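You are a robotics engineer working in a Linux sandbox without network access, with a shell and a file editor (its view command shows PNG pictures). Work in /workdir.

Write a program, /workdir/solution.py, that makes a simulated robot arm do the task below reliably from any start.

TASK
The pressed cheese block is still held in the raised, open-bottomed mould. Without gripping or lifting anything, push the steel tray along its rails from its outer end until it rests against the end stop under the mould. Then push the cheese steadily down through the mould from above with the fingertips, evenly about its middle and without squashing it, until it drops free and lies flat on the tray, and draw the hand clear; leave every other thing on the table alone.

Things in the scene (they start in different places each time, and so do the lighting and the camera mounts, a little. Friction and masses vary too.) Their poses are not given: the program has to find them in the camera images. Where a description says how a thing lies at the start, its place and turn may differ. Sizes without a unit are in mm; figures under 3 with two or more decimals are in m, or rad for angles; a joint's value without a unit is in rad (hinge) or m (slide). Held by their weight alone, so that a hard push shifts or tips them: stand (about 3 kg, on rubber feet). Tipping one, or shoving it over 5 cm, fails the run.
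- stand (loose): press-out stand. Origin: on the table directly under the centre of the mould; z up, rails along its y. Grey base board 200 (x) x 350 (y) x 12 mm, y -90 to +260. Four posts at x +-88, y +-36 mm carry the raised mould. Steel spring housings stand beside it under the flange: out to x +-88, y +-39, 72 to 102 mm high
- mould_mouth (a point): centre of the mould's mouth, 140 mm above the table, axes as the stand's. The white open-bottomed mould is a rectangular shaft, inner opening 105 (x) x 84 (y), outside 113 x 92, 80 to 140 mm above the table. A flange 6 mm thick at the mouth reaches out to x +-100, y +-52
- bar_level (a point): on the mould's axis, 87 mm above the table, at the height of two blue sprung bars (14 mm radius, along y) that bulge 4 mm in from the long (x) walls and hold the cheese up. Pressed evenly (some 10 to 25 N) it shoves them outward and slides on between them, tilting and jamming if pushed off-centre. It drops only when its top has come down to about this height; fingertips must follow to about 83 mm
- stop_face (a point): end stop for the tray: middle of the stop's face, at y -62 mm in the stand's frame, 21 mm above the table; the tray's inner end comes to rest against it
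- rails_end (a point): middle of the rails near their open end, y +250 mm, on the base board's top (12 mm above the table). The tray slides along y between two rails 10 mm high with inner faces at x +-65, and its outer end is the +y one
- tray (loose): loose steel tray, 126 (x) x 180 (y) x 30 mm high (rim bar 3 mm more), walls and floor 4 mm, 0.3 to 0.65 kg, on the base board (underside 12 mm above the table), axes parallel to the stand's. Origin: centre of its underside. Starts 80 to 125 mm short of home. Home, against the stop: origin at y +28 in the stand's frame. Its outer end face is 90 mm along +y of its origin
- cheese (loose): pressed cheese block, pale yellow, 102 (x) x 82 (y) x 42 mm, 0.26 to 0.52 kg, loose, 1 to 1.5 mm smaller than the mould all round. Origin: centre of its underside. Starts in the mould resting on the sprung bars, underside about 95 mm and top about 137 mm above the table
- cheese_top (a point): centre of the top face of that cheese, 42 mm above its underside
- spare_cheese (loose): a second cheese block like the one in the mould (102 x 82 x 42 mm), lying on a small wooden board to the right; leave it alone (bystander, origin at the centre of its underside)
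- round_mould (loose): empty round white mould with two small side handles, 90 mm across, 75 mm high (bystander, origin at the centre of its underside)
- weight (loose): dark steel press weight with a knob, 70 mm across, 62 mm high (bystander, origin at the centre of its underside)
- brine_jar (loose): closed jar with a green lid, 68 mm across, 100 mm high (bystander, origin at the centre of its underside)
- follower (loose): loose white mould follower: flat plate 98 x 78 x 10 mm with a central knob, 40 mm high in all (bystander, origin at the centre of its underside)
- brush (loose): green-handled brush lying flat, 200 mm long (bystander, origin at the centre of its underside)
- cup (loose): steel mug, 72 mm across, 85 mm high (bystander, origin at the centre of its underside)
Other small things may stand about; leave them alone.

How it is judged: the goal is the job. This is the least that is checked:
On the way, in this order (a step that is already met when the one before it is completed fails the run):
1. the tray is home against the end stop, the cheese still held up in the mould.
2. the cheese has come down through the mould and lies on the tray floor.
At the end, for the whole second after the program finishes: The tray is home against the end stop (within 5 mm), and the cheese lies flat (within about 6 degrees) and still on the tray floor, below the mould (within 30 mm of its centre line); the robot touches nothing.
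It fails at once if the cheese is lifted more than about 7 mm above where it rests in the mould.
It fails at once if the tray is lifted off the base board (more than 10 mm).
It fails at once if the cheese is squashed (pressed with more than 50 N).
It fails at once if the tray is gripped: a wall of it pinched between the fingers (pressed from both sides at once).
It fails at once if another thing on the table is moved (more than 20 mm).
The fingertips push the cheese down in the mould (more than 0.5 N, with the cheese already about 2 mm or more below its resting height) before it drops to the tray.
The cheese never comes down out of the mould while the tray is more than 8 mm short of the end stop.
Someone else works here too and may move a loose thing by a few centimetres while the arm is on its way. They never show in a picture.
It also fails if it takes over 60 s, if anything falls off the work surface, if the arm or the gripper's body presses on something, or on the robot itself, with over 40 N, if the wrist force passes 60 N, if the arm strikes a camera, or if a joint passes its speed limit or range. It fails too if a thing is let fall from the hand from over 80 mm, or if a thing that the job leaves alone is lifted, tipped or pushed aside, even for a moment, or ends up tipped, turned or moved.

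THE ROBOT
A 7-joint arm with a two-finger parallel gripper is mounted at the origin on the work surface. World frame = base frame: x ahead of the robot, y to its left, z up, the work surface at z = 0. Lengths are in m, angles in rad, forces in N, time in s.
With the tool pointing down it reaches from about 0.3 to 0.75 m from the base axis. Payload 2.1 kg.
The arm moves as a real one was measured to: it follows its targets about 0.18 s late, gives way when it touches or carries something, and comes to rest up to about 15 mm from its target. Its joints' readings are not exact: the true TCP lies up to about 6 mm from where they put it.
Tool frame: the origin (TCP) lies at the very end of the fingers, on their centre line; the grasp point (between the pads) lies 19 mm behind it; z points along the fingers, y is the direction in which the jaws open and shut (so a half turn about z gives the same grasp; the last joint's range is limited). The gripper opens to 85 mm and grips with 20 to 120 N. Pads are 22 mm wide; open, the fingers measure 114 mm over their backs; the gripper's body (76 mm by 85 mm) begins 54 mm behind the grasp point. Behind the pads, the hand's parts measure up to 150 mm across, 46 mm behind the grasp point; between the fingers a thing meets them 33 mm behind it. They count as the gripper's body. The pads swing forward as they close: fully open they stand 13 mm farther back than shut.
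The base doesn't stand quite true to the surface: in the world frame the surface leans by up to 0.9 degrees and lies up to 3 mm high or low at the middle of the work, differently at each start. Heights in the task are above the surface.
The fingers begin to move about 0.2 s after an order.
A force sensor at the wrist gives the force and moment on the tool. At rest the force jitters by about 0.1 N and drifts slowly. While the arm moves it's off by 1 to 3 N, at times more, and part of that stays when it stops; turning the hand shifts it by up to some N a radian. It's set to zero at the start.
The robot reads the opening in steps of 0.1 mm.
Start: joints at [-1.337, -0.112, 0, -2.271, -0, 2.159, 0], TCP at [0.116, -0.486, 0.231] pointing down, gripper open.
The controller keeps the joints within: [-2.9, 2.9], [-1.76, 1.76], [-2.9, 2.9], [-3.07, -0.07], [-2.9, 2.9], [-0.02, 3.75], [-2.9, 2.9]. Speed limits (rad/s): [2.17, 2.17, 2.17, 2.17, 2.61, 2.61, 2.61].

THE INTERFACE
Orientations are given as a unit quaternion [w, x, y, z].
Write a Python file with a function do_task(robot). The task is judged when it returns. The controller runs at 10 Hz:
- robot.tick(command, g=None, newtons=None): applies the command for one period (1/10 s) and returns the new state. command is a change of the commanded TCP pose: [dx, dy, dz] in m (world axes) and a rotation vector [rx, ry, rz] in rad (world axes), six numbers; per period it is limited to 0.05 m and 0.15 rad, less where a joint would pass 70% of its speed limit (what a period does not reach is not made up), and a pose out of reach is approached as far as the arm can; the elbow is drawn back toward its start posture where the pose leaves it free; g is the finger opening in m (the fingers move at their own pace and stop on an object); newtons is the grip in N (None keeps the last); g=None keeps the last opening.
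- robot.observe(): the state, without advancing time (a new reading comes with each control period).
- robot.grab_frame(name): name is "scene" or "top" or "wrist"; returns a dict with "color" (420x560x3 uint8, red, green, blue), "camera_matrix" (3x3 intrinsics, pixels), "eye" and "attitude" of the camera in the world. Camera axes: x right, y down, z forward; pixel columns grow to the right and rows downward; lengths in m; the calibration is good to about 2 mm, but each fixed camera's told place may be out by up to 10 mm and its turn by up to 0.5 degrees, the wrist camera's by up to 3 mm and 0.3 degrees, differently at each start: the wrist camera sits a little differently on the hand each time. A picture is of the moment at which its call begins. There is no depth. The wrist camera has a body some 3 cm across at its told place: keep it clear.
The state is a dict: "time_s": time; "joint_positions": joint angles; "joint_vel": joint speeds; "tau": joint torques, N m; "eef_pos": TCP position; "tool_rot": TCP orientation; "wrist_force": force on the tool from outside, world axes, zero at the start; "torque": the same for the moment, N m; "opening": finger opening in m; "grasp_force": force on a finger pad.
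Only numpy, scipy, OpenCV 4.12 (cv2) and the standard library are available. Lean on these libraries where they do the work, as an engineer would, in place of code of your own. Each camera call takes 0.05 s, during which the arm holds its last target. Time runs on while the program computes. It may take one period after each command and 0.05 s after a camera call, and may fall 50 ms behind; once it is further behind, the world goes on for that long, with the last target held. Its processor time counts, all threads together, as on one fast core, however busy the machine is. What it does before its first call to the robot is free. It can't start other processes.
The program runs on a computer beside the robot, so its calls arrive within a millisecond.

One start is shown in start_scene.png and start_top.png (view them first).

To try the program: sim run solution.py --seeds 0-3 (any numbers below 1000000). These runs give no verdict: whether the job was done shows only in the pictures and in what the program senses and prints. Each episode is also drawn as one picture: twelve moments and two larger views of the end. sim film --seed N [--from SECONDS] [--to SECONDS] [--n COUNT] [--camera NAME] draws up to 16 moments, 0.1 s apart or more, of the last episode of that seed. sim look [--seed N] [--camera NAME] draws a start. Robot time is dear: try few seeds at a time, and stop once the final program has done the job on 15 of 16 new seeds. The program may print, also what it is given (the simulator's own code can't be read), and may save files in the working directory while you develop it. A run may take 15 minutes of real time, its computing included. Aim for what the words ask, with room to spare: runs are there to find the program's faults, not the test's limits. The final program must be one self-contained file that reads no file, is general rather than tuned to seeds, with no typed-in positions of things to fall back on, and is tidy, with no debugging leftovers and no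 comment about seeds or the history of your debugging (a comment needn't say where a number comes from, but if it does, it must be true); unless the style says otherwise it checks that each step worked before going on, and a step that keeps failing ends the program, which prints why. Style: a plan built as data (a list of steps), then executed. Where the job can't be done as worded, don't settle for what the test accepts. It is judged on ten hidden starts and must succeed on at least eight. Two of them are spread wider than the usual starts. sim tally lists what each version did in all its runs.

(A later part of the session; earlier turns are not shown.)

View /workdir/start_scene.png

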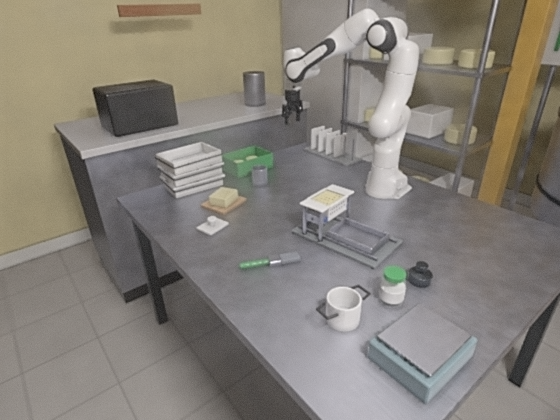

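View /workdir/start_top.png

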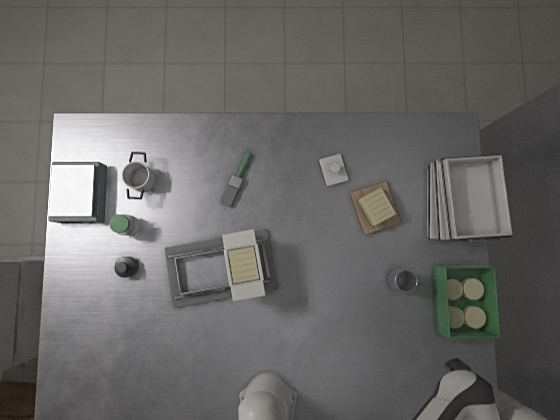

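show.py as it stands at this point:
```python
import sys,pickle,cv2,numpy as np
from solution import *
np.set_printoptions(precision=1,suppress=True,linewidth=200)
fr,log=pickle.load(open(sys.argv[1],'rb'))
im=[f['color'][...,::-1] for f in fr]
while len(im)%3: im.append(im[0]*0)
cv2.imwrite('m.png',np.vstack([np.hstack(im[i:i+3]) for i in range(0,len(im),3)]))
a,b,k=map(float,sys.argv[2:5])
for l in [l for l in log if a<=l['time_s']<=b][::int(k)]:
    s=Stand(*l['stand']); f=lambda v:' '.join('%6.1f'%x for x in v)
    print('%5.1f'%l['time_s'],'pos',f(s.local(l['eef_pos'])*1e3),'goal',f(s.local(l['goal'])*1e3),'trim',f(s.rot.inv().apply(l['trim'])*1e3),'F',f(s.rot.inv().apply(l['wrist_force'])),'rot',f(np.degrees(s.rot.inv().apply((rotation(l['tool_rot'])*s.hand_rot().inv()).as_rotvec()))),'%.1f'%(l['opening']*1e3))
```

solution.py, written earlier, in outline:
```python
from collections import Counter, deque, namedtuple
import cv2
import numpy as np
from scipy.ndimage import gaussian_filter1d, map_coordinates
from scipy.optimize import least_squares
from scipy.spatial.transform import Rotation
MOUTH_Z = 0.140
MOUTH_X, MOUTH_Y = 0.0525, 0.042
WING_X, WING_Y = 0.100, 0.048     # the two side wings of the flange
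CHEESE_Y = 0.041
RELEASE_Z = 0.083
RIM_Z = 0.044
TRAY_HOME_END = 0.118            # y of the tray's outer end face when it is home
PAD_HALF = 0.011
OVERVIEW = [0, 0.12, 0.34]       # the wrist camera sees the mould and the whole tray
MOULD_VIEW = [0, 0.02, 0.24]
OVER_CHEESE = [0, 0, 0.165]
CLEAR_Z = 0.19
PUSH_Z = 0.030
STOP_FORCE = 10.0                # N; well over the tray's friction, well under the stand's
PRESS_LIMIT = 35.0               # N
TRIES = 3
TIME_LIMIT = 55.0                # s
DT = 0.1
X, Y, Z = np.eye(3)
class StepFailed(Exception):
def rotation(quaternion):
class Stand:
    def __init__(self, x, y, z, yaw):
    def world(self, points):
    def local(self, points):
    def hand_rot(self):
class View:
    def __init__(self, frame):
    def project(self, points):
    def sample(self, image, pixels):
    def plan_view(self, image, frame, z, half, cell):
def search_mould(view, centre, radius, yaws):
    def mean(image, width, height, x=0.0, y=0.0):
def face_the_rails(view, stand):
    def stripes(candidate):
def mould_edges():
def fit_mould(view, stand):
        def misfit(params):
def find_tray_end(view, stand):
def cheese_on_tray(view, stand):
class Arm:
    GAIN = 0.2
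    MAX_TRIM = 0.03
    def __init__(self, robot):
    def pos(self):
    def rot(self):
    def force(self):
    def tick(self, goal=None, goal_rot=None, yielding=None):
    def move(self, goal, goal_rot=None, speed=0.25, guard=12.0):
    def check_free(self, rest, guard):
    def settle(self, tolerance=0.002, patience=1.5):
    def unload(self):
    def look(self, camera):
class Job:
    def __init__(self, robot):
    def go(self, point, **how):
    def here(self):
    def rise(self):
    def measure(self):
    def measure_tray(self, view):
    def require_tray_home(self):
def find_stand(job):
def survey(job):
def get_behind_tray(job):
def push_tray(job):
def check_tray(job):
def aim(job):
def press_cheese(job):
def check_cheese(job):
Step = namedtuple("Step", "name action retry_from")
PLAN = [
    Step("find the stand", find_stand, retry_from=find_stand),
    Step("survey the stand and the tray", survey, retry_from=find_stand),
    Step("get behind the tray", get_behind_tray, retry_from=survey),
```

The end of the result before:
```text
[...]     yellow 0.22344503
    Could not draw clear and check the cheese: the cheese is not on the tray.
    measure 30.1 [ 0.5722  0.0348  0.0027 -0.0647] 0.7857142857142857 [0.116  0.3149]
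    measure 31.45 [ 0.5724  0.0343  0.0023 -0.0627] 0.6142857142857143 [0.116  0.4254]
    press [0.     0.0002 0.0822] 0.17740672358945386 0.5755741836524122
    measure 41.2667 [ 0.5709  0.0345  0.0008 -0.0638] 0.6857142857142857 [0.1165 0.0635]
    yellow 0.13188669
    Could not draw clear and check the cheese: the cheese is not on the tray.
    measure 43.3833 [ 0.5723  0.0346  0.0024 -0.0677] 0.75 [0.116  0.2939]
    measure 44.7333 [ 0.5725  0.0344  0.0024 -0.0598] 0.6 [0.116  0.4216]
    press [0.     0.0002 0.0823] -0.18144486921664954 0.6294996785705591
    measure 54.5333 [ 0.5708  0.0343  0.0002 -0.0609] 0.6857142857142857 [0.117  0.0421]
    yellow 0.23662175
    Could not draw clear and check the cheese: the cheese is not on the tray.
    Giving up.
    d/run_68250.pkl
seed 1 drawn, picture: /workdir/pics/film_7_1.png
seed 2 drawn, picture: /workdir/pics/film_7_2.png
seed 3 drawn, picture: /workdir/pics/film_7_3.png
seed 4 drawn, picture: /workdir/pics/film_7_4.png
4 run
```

```bash
cd /workdir; cat > mont.py <<'E'
import sys,pickle,cv2,numpy as np
rows=[]
for n in sys.argv[1:]:
    fr,log=pickle.load(open(f'd/run_{n}.pkl','rb'))
    rows.append(np.hstack([fr[i]['color'][...,::-1] for i in (1,4,-1)]))
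cv2.imwrite('m.png',np.vstack(rows))
E
python3 mont.py 43992 47329 29668 68250
```

View /workdir/m.png

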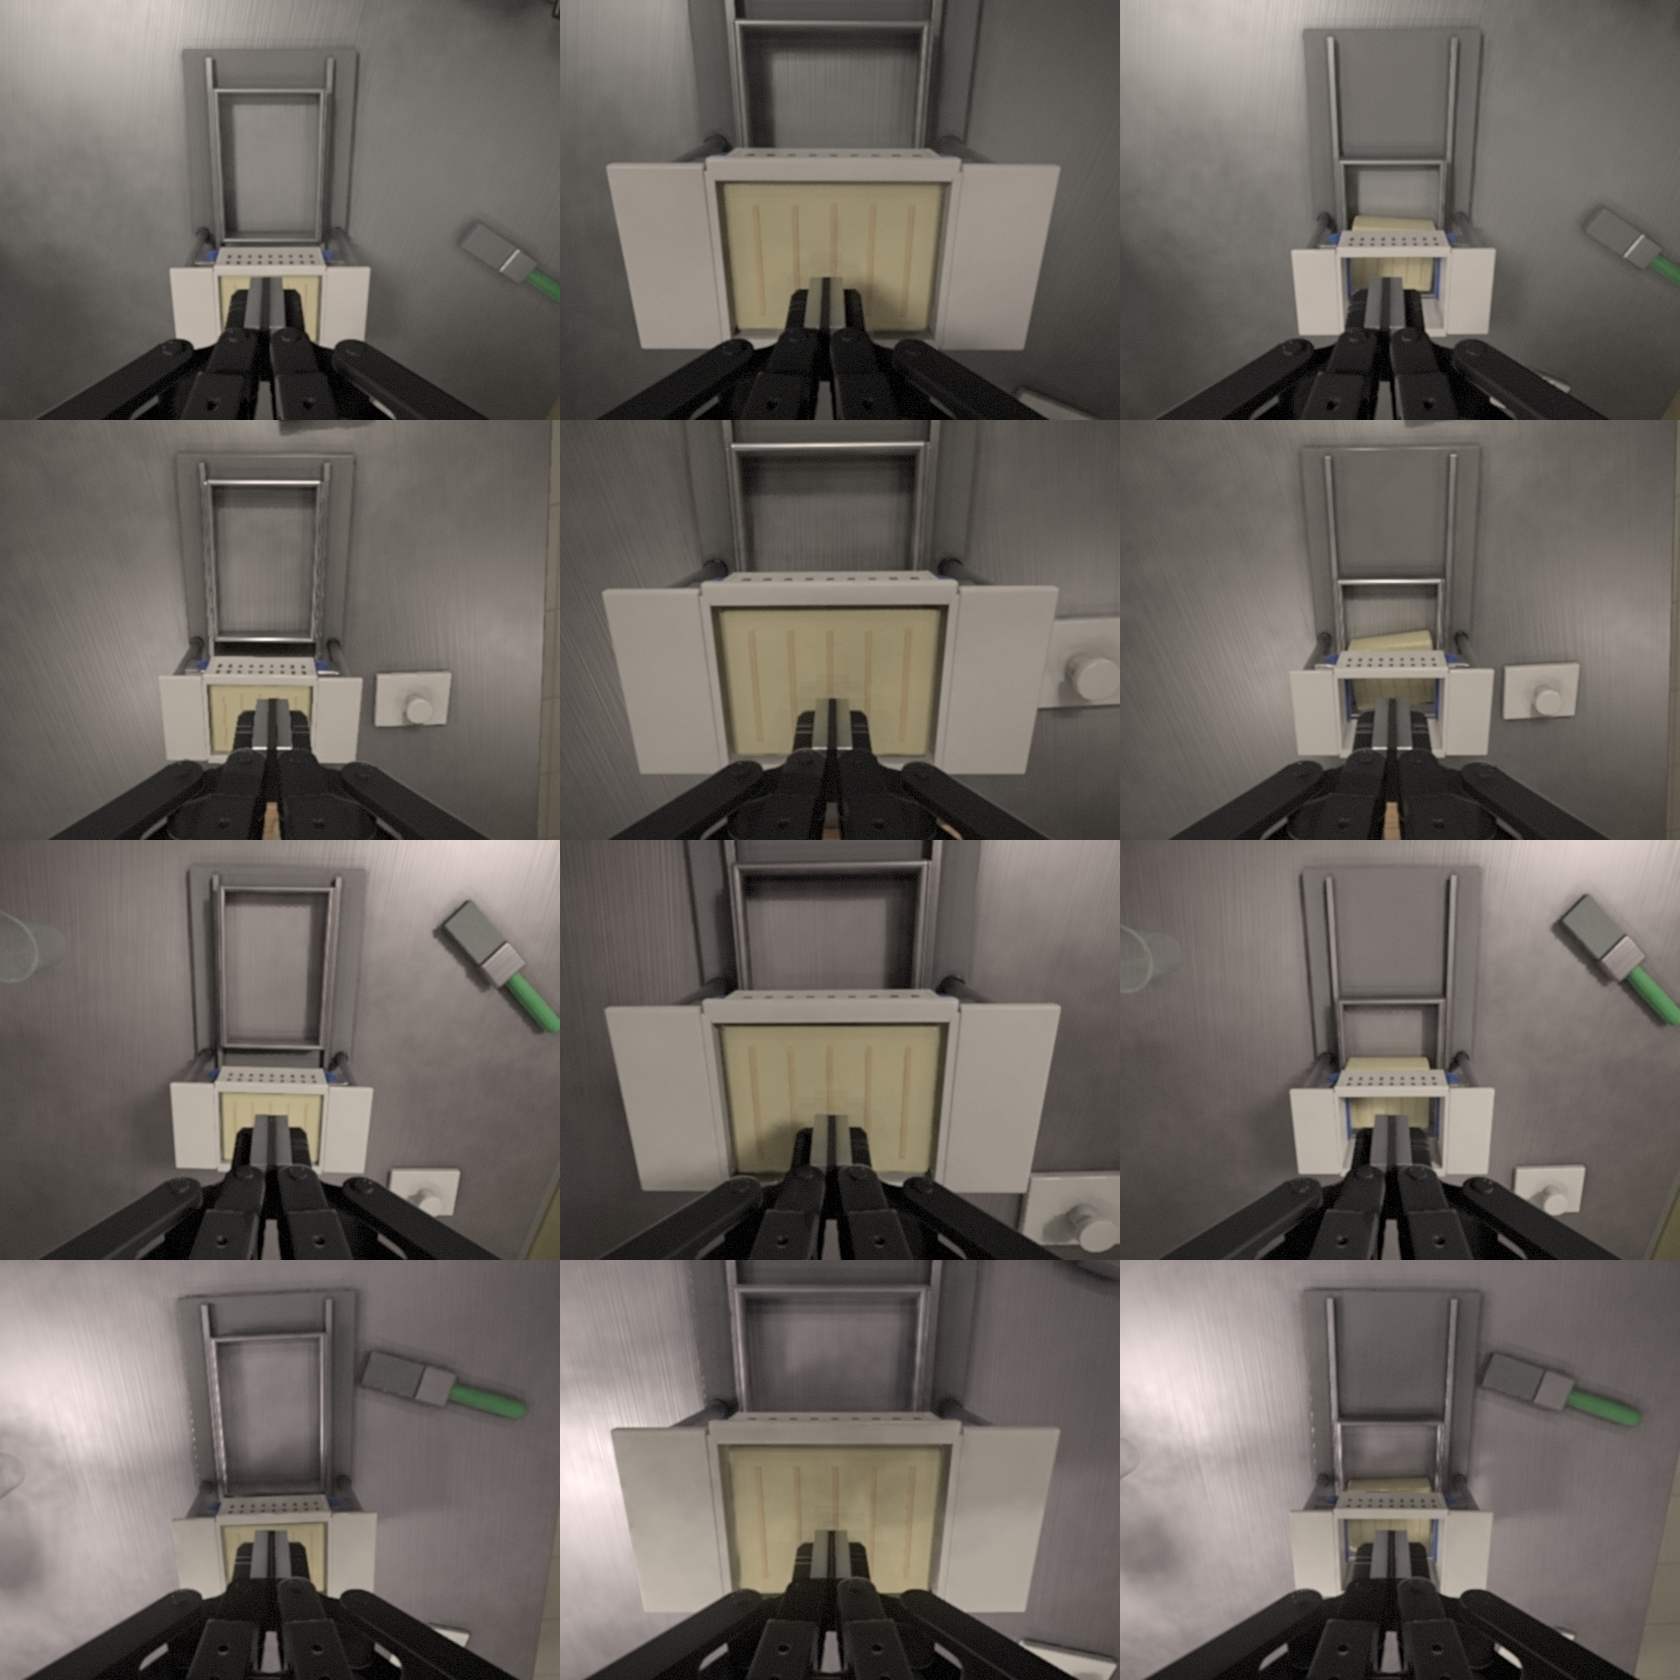

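```bash
cd /workdir; for n in 43992 47329 29668; do echo $n; python3 show.py d/run_$n.pkl 17 26 1 | awk '$5<141 && $5>100 && $9<140' | head -26; done
cat > t3.py <<'E'
import sys,pickle,cv2,numpy as np
from solution import *
np.set_printoptions(precision=1,suppress=True,linewidth=200)
ims=[]
for n in (3458,43992,47329,29668,68250):
    fr,log=pickle.load(open(f'd/run_{n}.pkl','rb')); f=fr[4]; v=View(f); s=f['s']; Rt=rotation(s['tool_rot'])
    print(Rt.inv().apply(f['eye']-s['eef_pos'])*1e3, v.K[0,0],v.K[:2,2])
    p=v.project(s['eef_pos']+Rt.apply([[-.011,0,0],[-.011,.0075,0],[-.011,-.0075,0]])); 
    im=cv2.resize(f['color'][240:340,220:320,::-1],None,fx=4,fy=4,interpolation=cv2.INTER_CUBIC)
    for q in p: cv2.circle(im,tuple(np.round((q-[220,240])*4+1.5).astype(int)),3,(0,0,255),-1)
    g=cv2.resize(fr[-1]['color'][190:290,220:320,::-1],None,fx=4,fy=4,interpolation=cv2.INTER_CUBIC)
    ims.append(np.vstack([im,g]))
cv2.imwrite('m.png',np.hstack(ims))
E
python3 t3.py
```

View /workdir/m.png

```text
43992
 19.0 pos    0.2    0.0  139.7 goal    0.0    0.0  135.5 trim   -0.6    1.3   -1.8 F   -0.1    0.0    0.2 rot    0.0    0.0    0.0 0.0
 19.1 pos    0.1    0.1  138.2 goal    0.0    0.0  134.0 trim   -0.7    1.3   -1.8 F    0.1   -0.3    0.1 rot    0.0    0.0    0.0 0.0
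 19.2 pos    0.3    0.1  137.4 goal    0.0    0.0  132.5 trim   -0.7    1.3   -1.8 F   -1.9   -0.0    4.1 rot    0.0   -0.0    0.0 0.0
 19.3 pos    0.3    0.1  137.4 goal    0.0    0.0  131.0 trim   -0.8    1.3   -1.8 F   -1.6    0.1    4.0 rot    0.0   -0.0    0.0 0.0
 19.4 pos    0.3    0.0  137.4 goal    0.0    0.0  129.5 trim   -0.8    1.3   -1.8 F   -2.0    0.0    5.3 rot    0.0   -0.0    0.0 0.0
 19.5 pos    0.3    0.0  137.3 goal    0.0    0.0  128.0 trim   -0.9    1.3   -1.8 F   -2.4   -0.2    6.1 rot    0.0   -0.1    0.0 0.0
 19.6 pos    0.4    0.0  137.1 goal    0.0    0.0  126.5 trim   -1.0    1.3   -1.8 F   -2.0   -0.1    6.1 rot    0.0   -0.1    0.0 0.0
 19.7 pos    0.5    0.0  136.7 goal    0.0    0.0  125.0 trim   -1.0    1.3   -1.8 F   -2.2   -0.0    5.8 rot    0.0   -0.2    0.0 0.0
 19.8 pos    0.5    0.0  135.7 goal    0.0    0.0  123.5 trim   -1.1    1.2   -1.8 F   -2.2   -0.4    7.1 rot    0.0   -0.3    0.0 -0.0
 19.9 pos   -1.0    0.0  133.8 goal    0.0    0.0  122.0 trim   -1.2    1.2   -1.8 F   -2.3   -0.2    3.0 rot    0.0   -0.1    0.0 -0.0
 20.0 pos   -1.5   -0.0  132.2 goal    0.0    0.0  120.5 trim   -1.0    1.2   -1.8 F   -3.4    0.3    8.2 rot    0.0   -0.1    0.0 -0.0
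 20.1 pos   -1.5   -0.0  132.2 goal    0.0    0.0  119.0 trim   -0.7    1.2   -1.8 F   -3.5    0.2    8.3 rot    0.0   -0.1    0.0 -0.0
 20.2 pos   -1.5   -0.0  132.1 goal    0.0    0.0  117.5 trim   -0.4    1.2   -1.8 F   -4.1    0.1    9.2 rot    0.0   -0.1    0.0 -0.0
 20.3 pos   -1.5   -0.0  131.8 goal    0.0    0.0  116.0 trim   -0.2    1.2   -1.8 F   -3.9    0.2    8.3 rot    0.0   -0.1    0.0 -0.0
 20.4 pos   -1.5   -0.0  130.1 goal    0.0    0.0  114.5 trim    0.1    1.2   -1.8 F   -2.4   -0.2    6.3 rot    0.0   -0.1    0.0 -0.0
 20.5 pos   -1.5    0.0  126.2 goal    0.0    0.0  113.0 trim    0.4    1.3   -1.8 F   -0.5   -0.1    0.9 rot    0.0    0.0    0.0 -0.0
 20.6 pos   -0.6    0.2  120.3 goal    0.0    0.0  111.5 trim    0.7    1.3   -1.8 F   -0.4   -0.5    0.1 rot   -0.0    0.0    0.0 0.0
 20.7 pos   -0.2    0.4  114.8 goal    0.0    0.0  110.0 trim    0.9    1.2   -1.8 F   -0.2   -0.1    0.3 rot   -0.0    0.2    0.0 0.0
 20.8 pos   -0.0    0.4  111.2 goal    0.0    0.0  108.5 trim    0.9    1.1   -1.8 F   -0.1   -0.2    0.1 rot   -0.0    0.3    0.0 0.0
 20.9 pos    0.3    0.3  109.3 goal    0.0    0.0  107.0 trim    0.9    1.1   -1.8 F   -0.3   -0.3   -0.1 rot   -0.0    0.3    0.0 0.0
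 21.0 pos    0.8    0.2  108.4 goal    0.0    0.0  105.5 trim    0.9    1.0   -1.8 F    0.0    0.0    0.2 rot   -0.0    0.2   -0.0 0.0
 21.1 pos    1.3    0.1  107.6 goal    0.0    0.0  104.0 trim    0.7    1.0   -1.8 F   -0.1   -0.1    0.2 rot    0.0    0.1   -0.0 0.0
 21.2 pos    1.6   -0.0  106.6 goal    0.0    0.0  102.5 trim    0.5    1.0   -1.8 F    0.0   -0.1   -0.1 rot    0.0    0.1   -0.0 0.0
 21.3 pos    1.7   -0.1  105.2 goal    0.0    0.0  101.0 trim    0.1    1.0   -1.8 F    0.3    0.1    0.0 rot    0.0    0.0   -0.0 0.0
 21.4 pos    1.5   -0.1  103.6 goal    0.0    0.0   99.5 trim   -0.2    1.0   -1.8 F   -0.0   -0.2    0.2 rot    0.0    0.0    0.0 0.0
 21.5 pos    1.2   -0.1  102.0 goal    0.0    0.0   98.0 trim   -0.5    1.0   -1.8 F   -0.0    0.2    0.0 rot    0.0    0.0    0.0 0.0
47329
 21.4 pos   -1.2    0.9  140.1 goal    0.0    0.0  132.5 trim    2.1   -2.8    2.2 F   -0.1   -0.6    0.0 rot    0.3   -0.0    0.1 0.0
 21.5 pos   -1.0    0.9  139.1 goal    0.0    0.0  131.0 trim    2.3   -3.0    2.2 F   -1.8   -0.6    3.0 rot    0.3   -0.0    0.1 -0.0
 21.6 pos   -1.0    0.9  139.1 goal    0.0    0.0  129.5 trim    2.5   -3.1    2.2 F   -1.8   -0.6    3.4 rot    0.3   -0.0    0.1 -0.0
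 21.7 pos   -1.0    0.9  139.1 goal    0.0    0.0  128.0 trim    2.7   -3.3    2.2 F   -1.7   -0.4    3.5 rot    0.3   -0.0    0.1 -0.0
 21.8 pos   -1.0    0.9  139.1 goal    0.0    0.0  126.5 trim    2.9   -3.5    2.2 F   -1.7   -0.5    4.0 rot    0.3   -0.0    0.2 -0.0
 21.9 pos   -1.0    0.9  139.1 goal    0.0    0.0  125.0 trim    3.1   -3.7    2.2 F   -2.1   -0.5    5.0 rot    0.2   -0.0    0.2 -0.0
 22.0 pos   -1.0    0.9  139.0 goal    0.0    0.0  123.5 trim    3.3   -3.9    2.2 F   -2.4   -0.3    5.8 rot    0.2   -0.0    0.3 -0.0
 22.1 pos   -1.0    0.9  139.0 goal    0.0    0.0  122.0 trim    3.5   -4.0    2.2 F   -2.7   -0.4    6.6 rot    0.2   -0.0    0.3 -0.0
 22.2 pos   -0.8    0.8  138.6 goal    0.0    0.0  120.5 trim    3.7   -4.2    2.2 F   -2.5   -0.4    6.2 rot    0.1   -0.0    0.3 -0.0
 22.3 pos   -0.7    0.7  137.2 goal    0.0    0.0  119.0 trim    3.9   -4.4    2.2 F   -4.1   -0.1    7.7 rot    0.1   -0.0    0.3 -0.0
 22.4 pos   -1.7    0.6  135.1 goal    0.0    0.0  117.5 trim    4.0   -4.5    2.2 F   -3.5   -0.1    7.9 rot    0.1    0.2    0.4 -0.0
 22.5 pos   -1.6    0.4  133.5 goal    0.0    0.0  116.0 trim    4.4   -4.6    2.2 F   -3.5   -0.4    6.2 rot    0.1    0.2    0.4 -0.0
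 22.6 pos   -1.5    0.2  131.9 goal    0.0    0.0  114.5 trim    4.7   -4.7    2.2 F   -3.2   -0.3    4.8 rot    0.1    0.2    0.4 -0.0
 22.7 pos   -1.2   -0.2  128.6 goal    0.0    0.0  113.0 trim    5.0   -4.7    2.2 F   -1.1   -0.4    1.3 rot    0.0    0.3    0.3 -0.0
 22.8 pos    0.7   -0.8  123.4 goal    0.0    0.0  111.5 trim    5.2   -4.7    2.2 F   -0.7   -0.7   -0.1 rot   -0.0    0.0    0.3 0.0
 22.9 pos    1.7   -1.3  118.2 goal    0.0    0.0  110.0 trim    5.1   -4.5    2.2 F   -0.1   -1.0   -0.2 rot   -0.1   -0.0    0.3 0.0
 23.0 pos    2.2   -1.5  114.7 goal    0.0    0.0  108.5 trim    4.7   -4.3    2.2 F   -0.3   -0.8   -0.0 rot   -0.1   -0.0    0.3 0.0
 23.1 pos    2.5   -1.5  113.0 goal    0.0    0.0  107.0 trim    4.3   -4.0    2.2 F   -0.5   -0.8    0.3 rot   -0.1   -0.1    0.3 0.0
 23.2 pos    2.6   -1.4  112.3 goal    0.0    0.0  105.5 trim    3.8   -3.7    2.2 F   -0.1   -0.6    0.4 rot   -0.1   -0.1    0.3 0.0
 23.3 pos    2.8   -1.1  111.6 goal    0.0    0.0  104.0 trim    3.3   -3.4    2.2 F   -0.2   -0.5    0.6 rot   -0.1   -0.1    0.2 0.0
 23.4 pos    2.9   -0.9  110.7 goal    0.0    0.0  102.5 trim    2.7   -3.2    2.2 F   -0.1   -0.6    0.3 rot   -0.1   -0.1    0.2 0.0
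 23.5 pos    2.9   -0.7  109.4 goal    0.0    0.0  101.0 trim    2.1   -3.0    2.2 F   -0.1   -0.7    0.4 rot   -0.1   -0.1    0.2 0.0
 23.6 pos    2.8   -0.5  107.9 goal    0.0    0.0   99.5 trim    1.6   -2.9    2.2 F   -0.2   -0.7    0.4 rot   -0.1   -0.0    0.1 0.0
 23.7 pos    2.4   -0.3  106.2 goal    0.0    0.0   98.0 trim    1.0   -2.8    2.2 F    0.0   -0.5    0.5 rot   -0.1   -0.0    0.1 0.0
 23.8 pos    1.9   -0.3  104.6 goal    0.0    0.0   96.5 trim    0.5   -2.7    2.2 F   -0.1   -0.8    0.5 rot   -0.1   -0.0    0.0 0.0
 23.9 pos    1.4   -0.2  103.0 goal    0.0    0.0   95.0 trim    0.1   -2.7    2.2 F   -0.4   -0.9    0.2 rot   -0.1    0.0    0.0 0.0
29668
 21.0 pos   -0.3    0.0  140.4 goal    0.0    0.0  134.0 trim    1.3    1.2    0.8 F    0.2    0.1   -0.1 rot   -0.0   -0.0    0.0 0.0
 21.1 pos   -0.0   -0.0  138.9 goal    0.0    0.0  132.5 trim    1.3    1.2    0.8 F    0.3   -0.0   -0.0 rot   -0.0    0.0    0.0 0.0
 21.2 pos    0.2   -0.0  137.5 goal    0.0    0.0  131.0 trim    1.3    1.2    0.8 F   -0.4    0.2    2.2 rot   -0.0    0.0    0.0 -0.0
 21.3 pos    0.5   -0.0  137.4 goal    0.0    0.0  129.5 trim    1.3    1.2    0.8 F   -1.8   -0.1    3.2 rot   -0.0   -0.0    0.0 -0.0
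 21.4 pos    0.5   -0.0  137.3 goal    0.0    0.0  128.0 trim    1.2    1.2    0.8 F   -1.7    0.0    3.3 rot   -0.0   -0.0    0.0 -0.0
 21.5 pos    0.5   -0.0  137.3 goal    0.0    0.0  126.5 trim    1.1    1.2    0.8 F   -1.6   -0.1    3.6 rot    0.0   -0.0    0.0 -0.0
 21.6 pos    0.5   -0.1  137.3 goal    0.0    0.0  125.0 trim    1.0    1.3    0.8 F   -2.0    0.0    4.7 rot    0.0   -0.1    0.0 -0.0
 21.7 pos    0.5   -0.0  137.2 goal    0.0    0.0  123.5 trim    0.9    1.3    0.8 F   -2.2   -0.1    6.0 rot    0.0   -0.1    0.0 -0.0
 21.8 pos    0.6   -0.1  137.2 goal    0.0    0.0  122.0 trim    0.7    1.3    0.8 F   -2.6   -0.1    6.8 rot    0.0   -0.1    0.0 -0.0
 21.9 pos    0.6   -0.1  136.8 goal    0.0    0.0  120.5 trim    0.6    1.3    0.8 F   -2.1   -0.1    6.6 rot    0.0   -0.1    0.0 -0.0
 22.0 pos    0.7   -0.1  135.8 goal    0.0    0.0  119.0 trim    0.5    1.3    0.8 F   -3.0    0.1    6.9 rot    0.0   -0.2    0.0 -0.0
 22.1 pos   -1.2   -0.1  132.9 goal    0.0    0.0  117.5 trim    0.4    1.3    0.8 F   -1.5   -0.3    6.4 rot    0.0    0.0    0.0 -0.0
 22.2 pos   -1.0   -0.2  131.2 goal    0.0    0.0  116.0 trim    0.6    1.3    0.8 F   -2.3   -0.2    5.1 rot    0.0    0.0   -0.0 -0.0
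 22.3 pos   -0.9   -0.1  128.9 goal    0.0    0.0  114.5 trim    0.8    1.4    0.8 F   -1.9    0.3    2.8 rot    0.0    0.1    0.0 -0.0
 22.4 pos   -0.6   -0.1  124.9 goal    0.0    0.0  113.0 trim    1.0    1.4    0.8 F   -0.2   -0.3    0.2 rot    0.0    0.1    0.0 -0.0
 22.5 pos    0.1    0.1  120.1 goal    0.0    0.0  111.5 trim    1.1    1.4    0.8 F    0.6   -0.5   -0.1 rot    0.0    0.1    0.0 0.0
 22.6 pos    0.4    0.2  116.2 goal    0.0    0.0  110.0 trim    1.1    1.4    0.8 F    0.3   -0.2   -0.1 rot    0.0    0.2    0.1 0.0
 22.7 pos    0.7    0.2  113.9 goal    0.0    0.0  108.5 trim    1.0    1.3    0.8 F    0.3    0.0   -0.0 rot    0.0    0.2    0.1 0.0
 22.8 pos    1.1    0.1  112.6 goal    0.0    0.0  107.0 trim    0.9    1.3    0.8 F    0.2   -0.1   -0.3 rot   -0.0    0.1    0.1 0.0
 22.9 pos    1.4   -0.1  111.7 goal    0.0    0.0  105.5 trim    0.6    1.3    0.8 F    0.5   -0.2    0.0 rot   -0.0    0.1    0.1 0.0
 23.0 pos    1.5   -0.1  110.7 goal    0.0    0.0  104.0 trim    0.4    1.3    0.8 F    0.5   -0.3    0.0 rot   -0.0    0.0    0.0 0.0
 23.1 pos    1.3   -0.1  109.3 goal    0.0    0.0  102.5 trim    0.1    1.3    0.8 F    0.3   -0.1   -0.1 rot    0.0    0.0    0.0 0.0
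 23.2 pos    1.1   -0.1  107.8 goal    0.0    0.0  101.0 trim   -0.2    1.4    0.8 F    0.5    0.2   -0.0 rot    0.0   -0.0    0.0 0.0
 23.3 pos    0.8   -0.0  106.2 goal    0.0    0.0   99.5 trim   -0.4    1.4    0.8 F    0.6   -0.5   -0.1 rot    0.0   -0.0    0.0 0.0
 23.4 pos    0.5   -0.0  104.6 goal    0.0    0.0   98.0 trim   -0.6    1.4    0.8 F    0.5   -0.2   -0.4 rot    0.0   -0.0    0.0 0.0
 23.5 pos    0.3    0.0  103.1 goal    0.0    0.0   96.5 trim   -0.7    1.4    0.8 F    0.2   -0.1   -0.2 rot    0.0   -0.0    0.0 0.0
[ -83.5   -0.3 -141.8] 383.4379347509431 [272.9 214.3]
[ -83.5   -0.1 -141.7] 383.4379347509431 [272.9 214.3]
[ -83.5   -0.4 -141.5] 383.4379347509431 [272.9 214.3]
[ -83.5   -0.2 -141.7] 383.4379347509431 [272.9 214.3]
[ -83.4   -0.2 -141.7] 383.4379347509431 [272.9 214.3]
```

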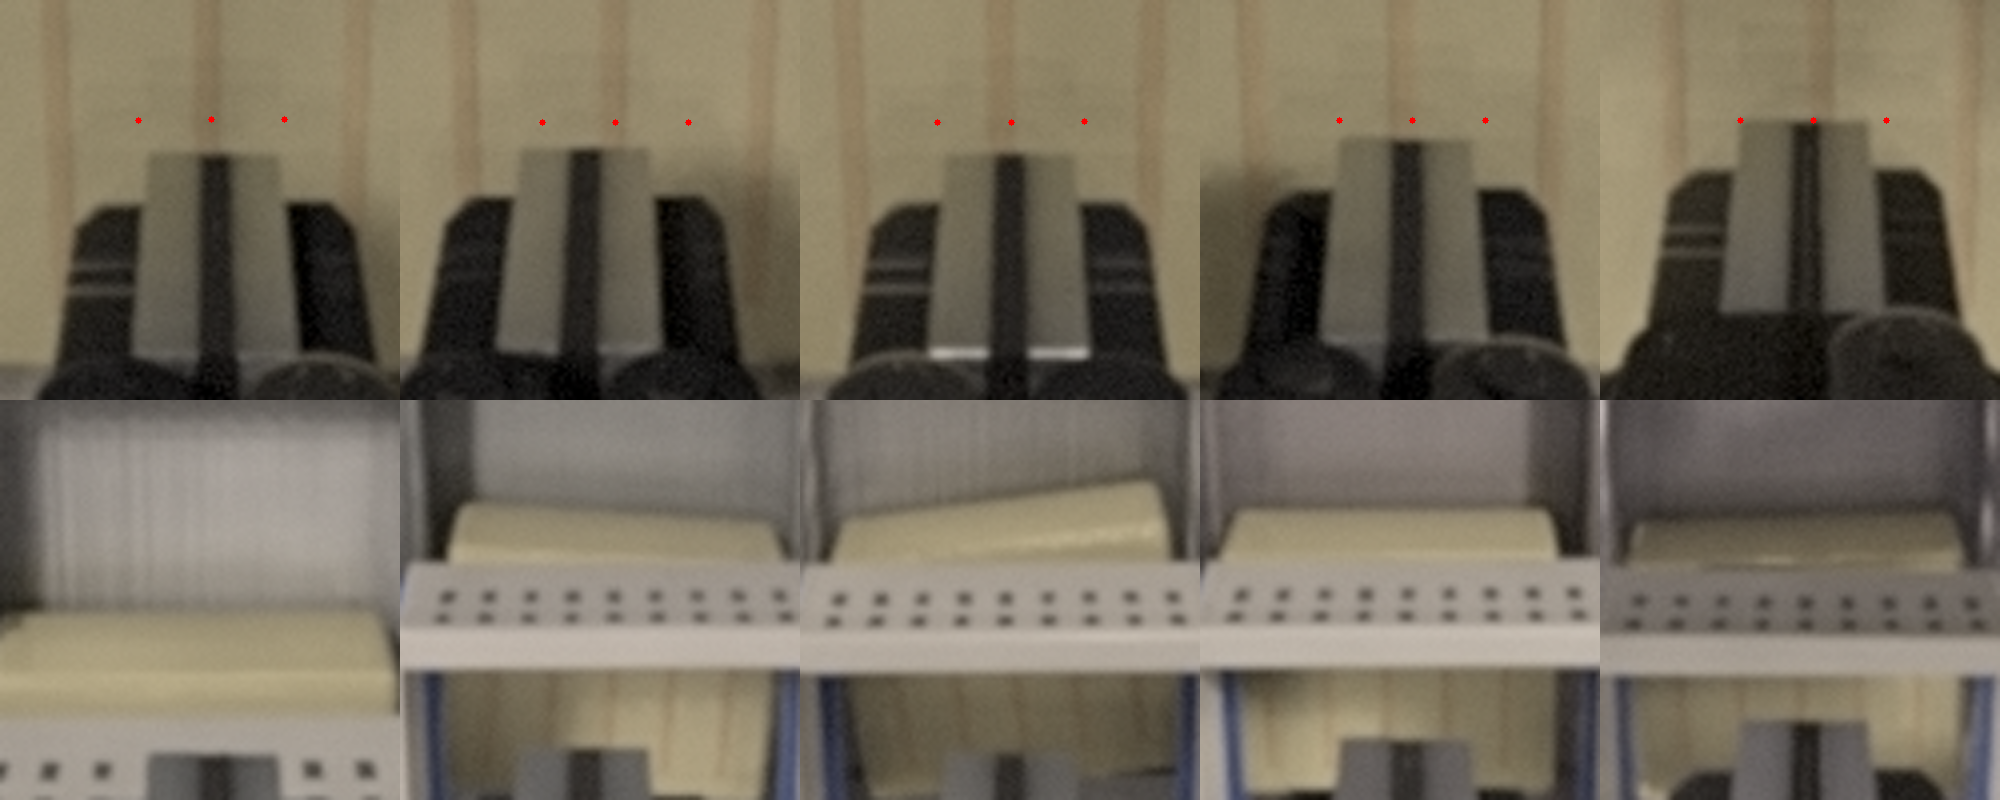

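```bash
cd /workdir; cat > t4.py <<'E'
import sys,pickle,cv2,numpy as np
from solution import *
import glob
rows=[]
for n in (3458,43992,47329,29668,68250):
    fr,log=pickle.load(open(f'd/run_{n}.pkl','rb')); r=[]
    for i in (1,2,3,-1):
        f=fr[i]; v=View(f); st=Stand(*fr[2]['stand'])
        if i!=2: st,q=fit_mould(v,st)
        ys=np.arange(.095,.295,.0005); xs=np.linspace(.022,.054,24); x,y=np.meshgrid(np.r_[-xs,xs],ys)
        p=np.log(v.sample(v.grey,v.project(st.world(np.c_[x.ravel(),y.ravel(),np.full(x.size,.044)])))+10).reshape(x.shape).mean(1)
        im=np.full((200,400,3),255,np.uint8); ok=np.isfinite(p)
        cv2.polylines(im,[np.c_[np.arange(len(p))[ok],(5.5-p[ok])*100].astype(np.int32)],False,(0,0,0)); cv2.line(im,(46,0),(46,200),(0,0,255)); cv2.line(im,(0,0),(0,200),(255,0,0));r.append(im)
    rows.append(np.hstack(r))
cv2.imwrite('m.png',np.vstack(rows))
E
python3 t4.py
```

View /workdir/m.png

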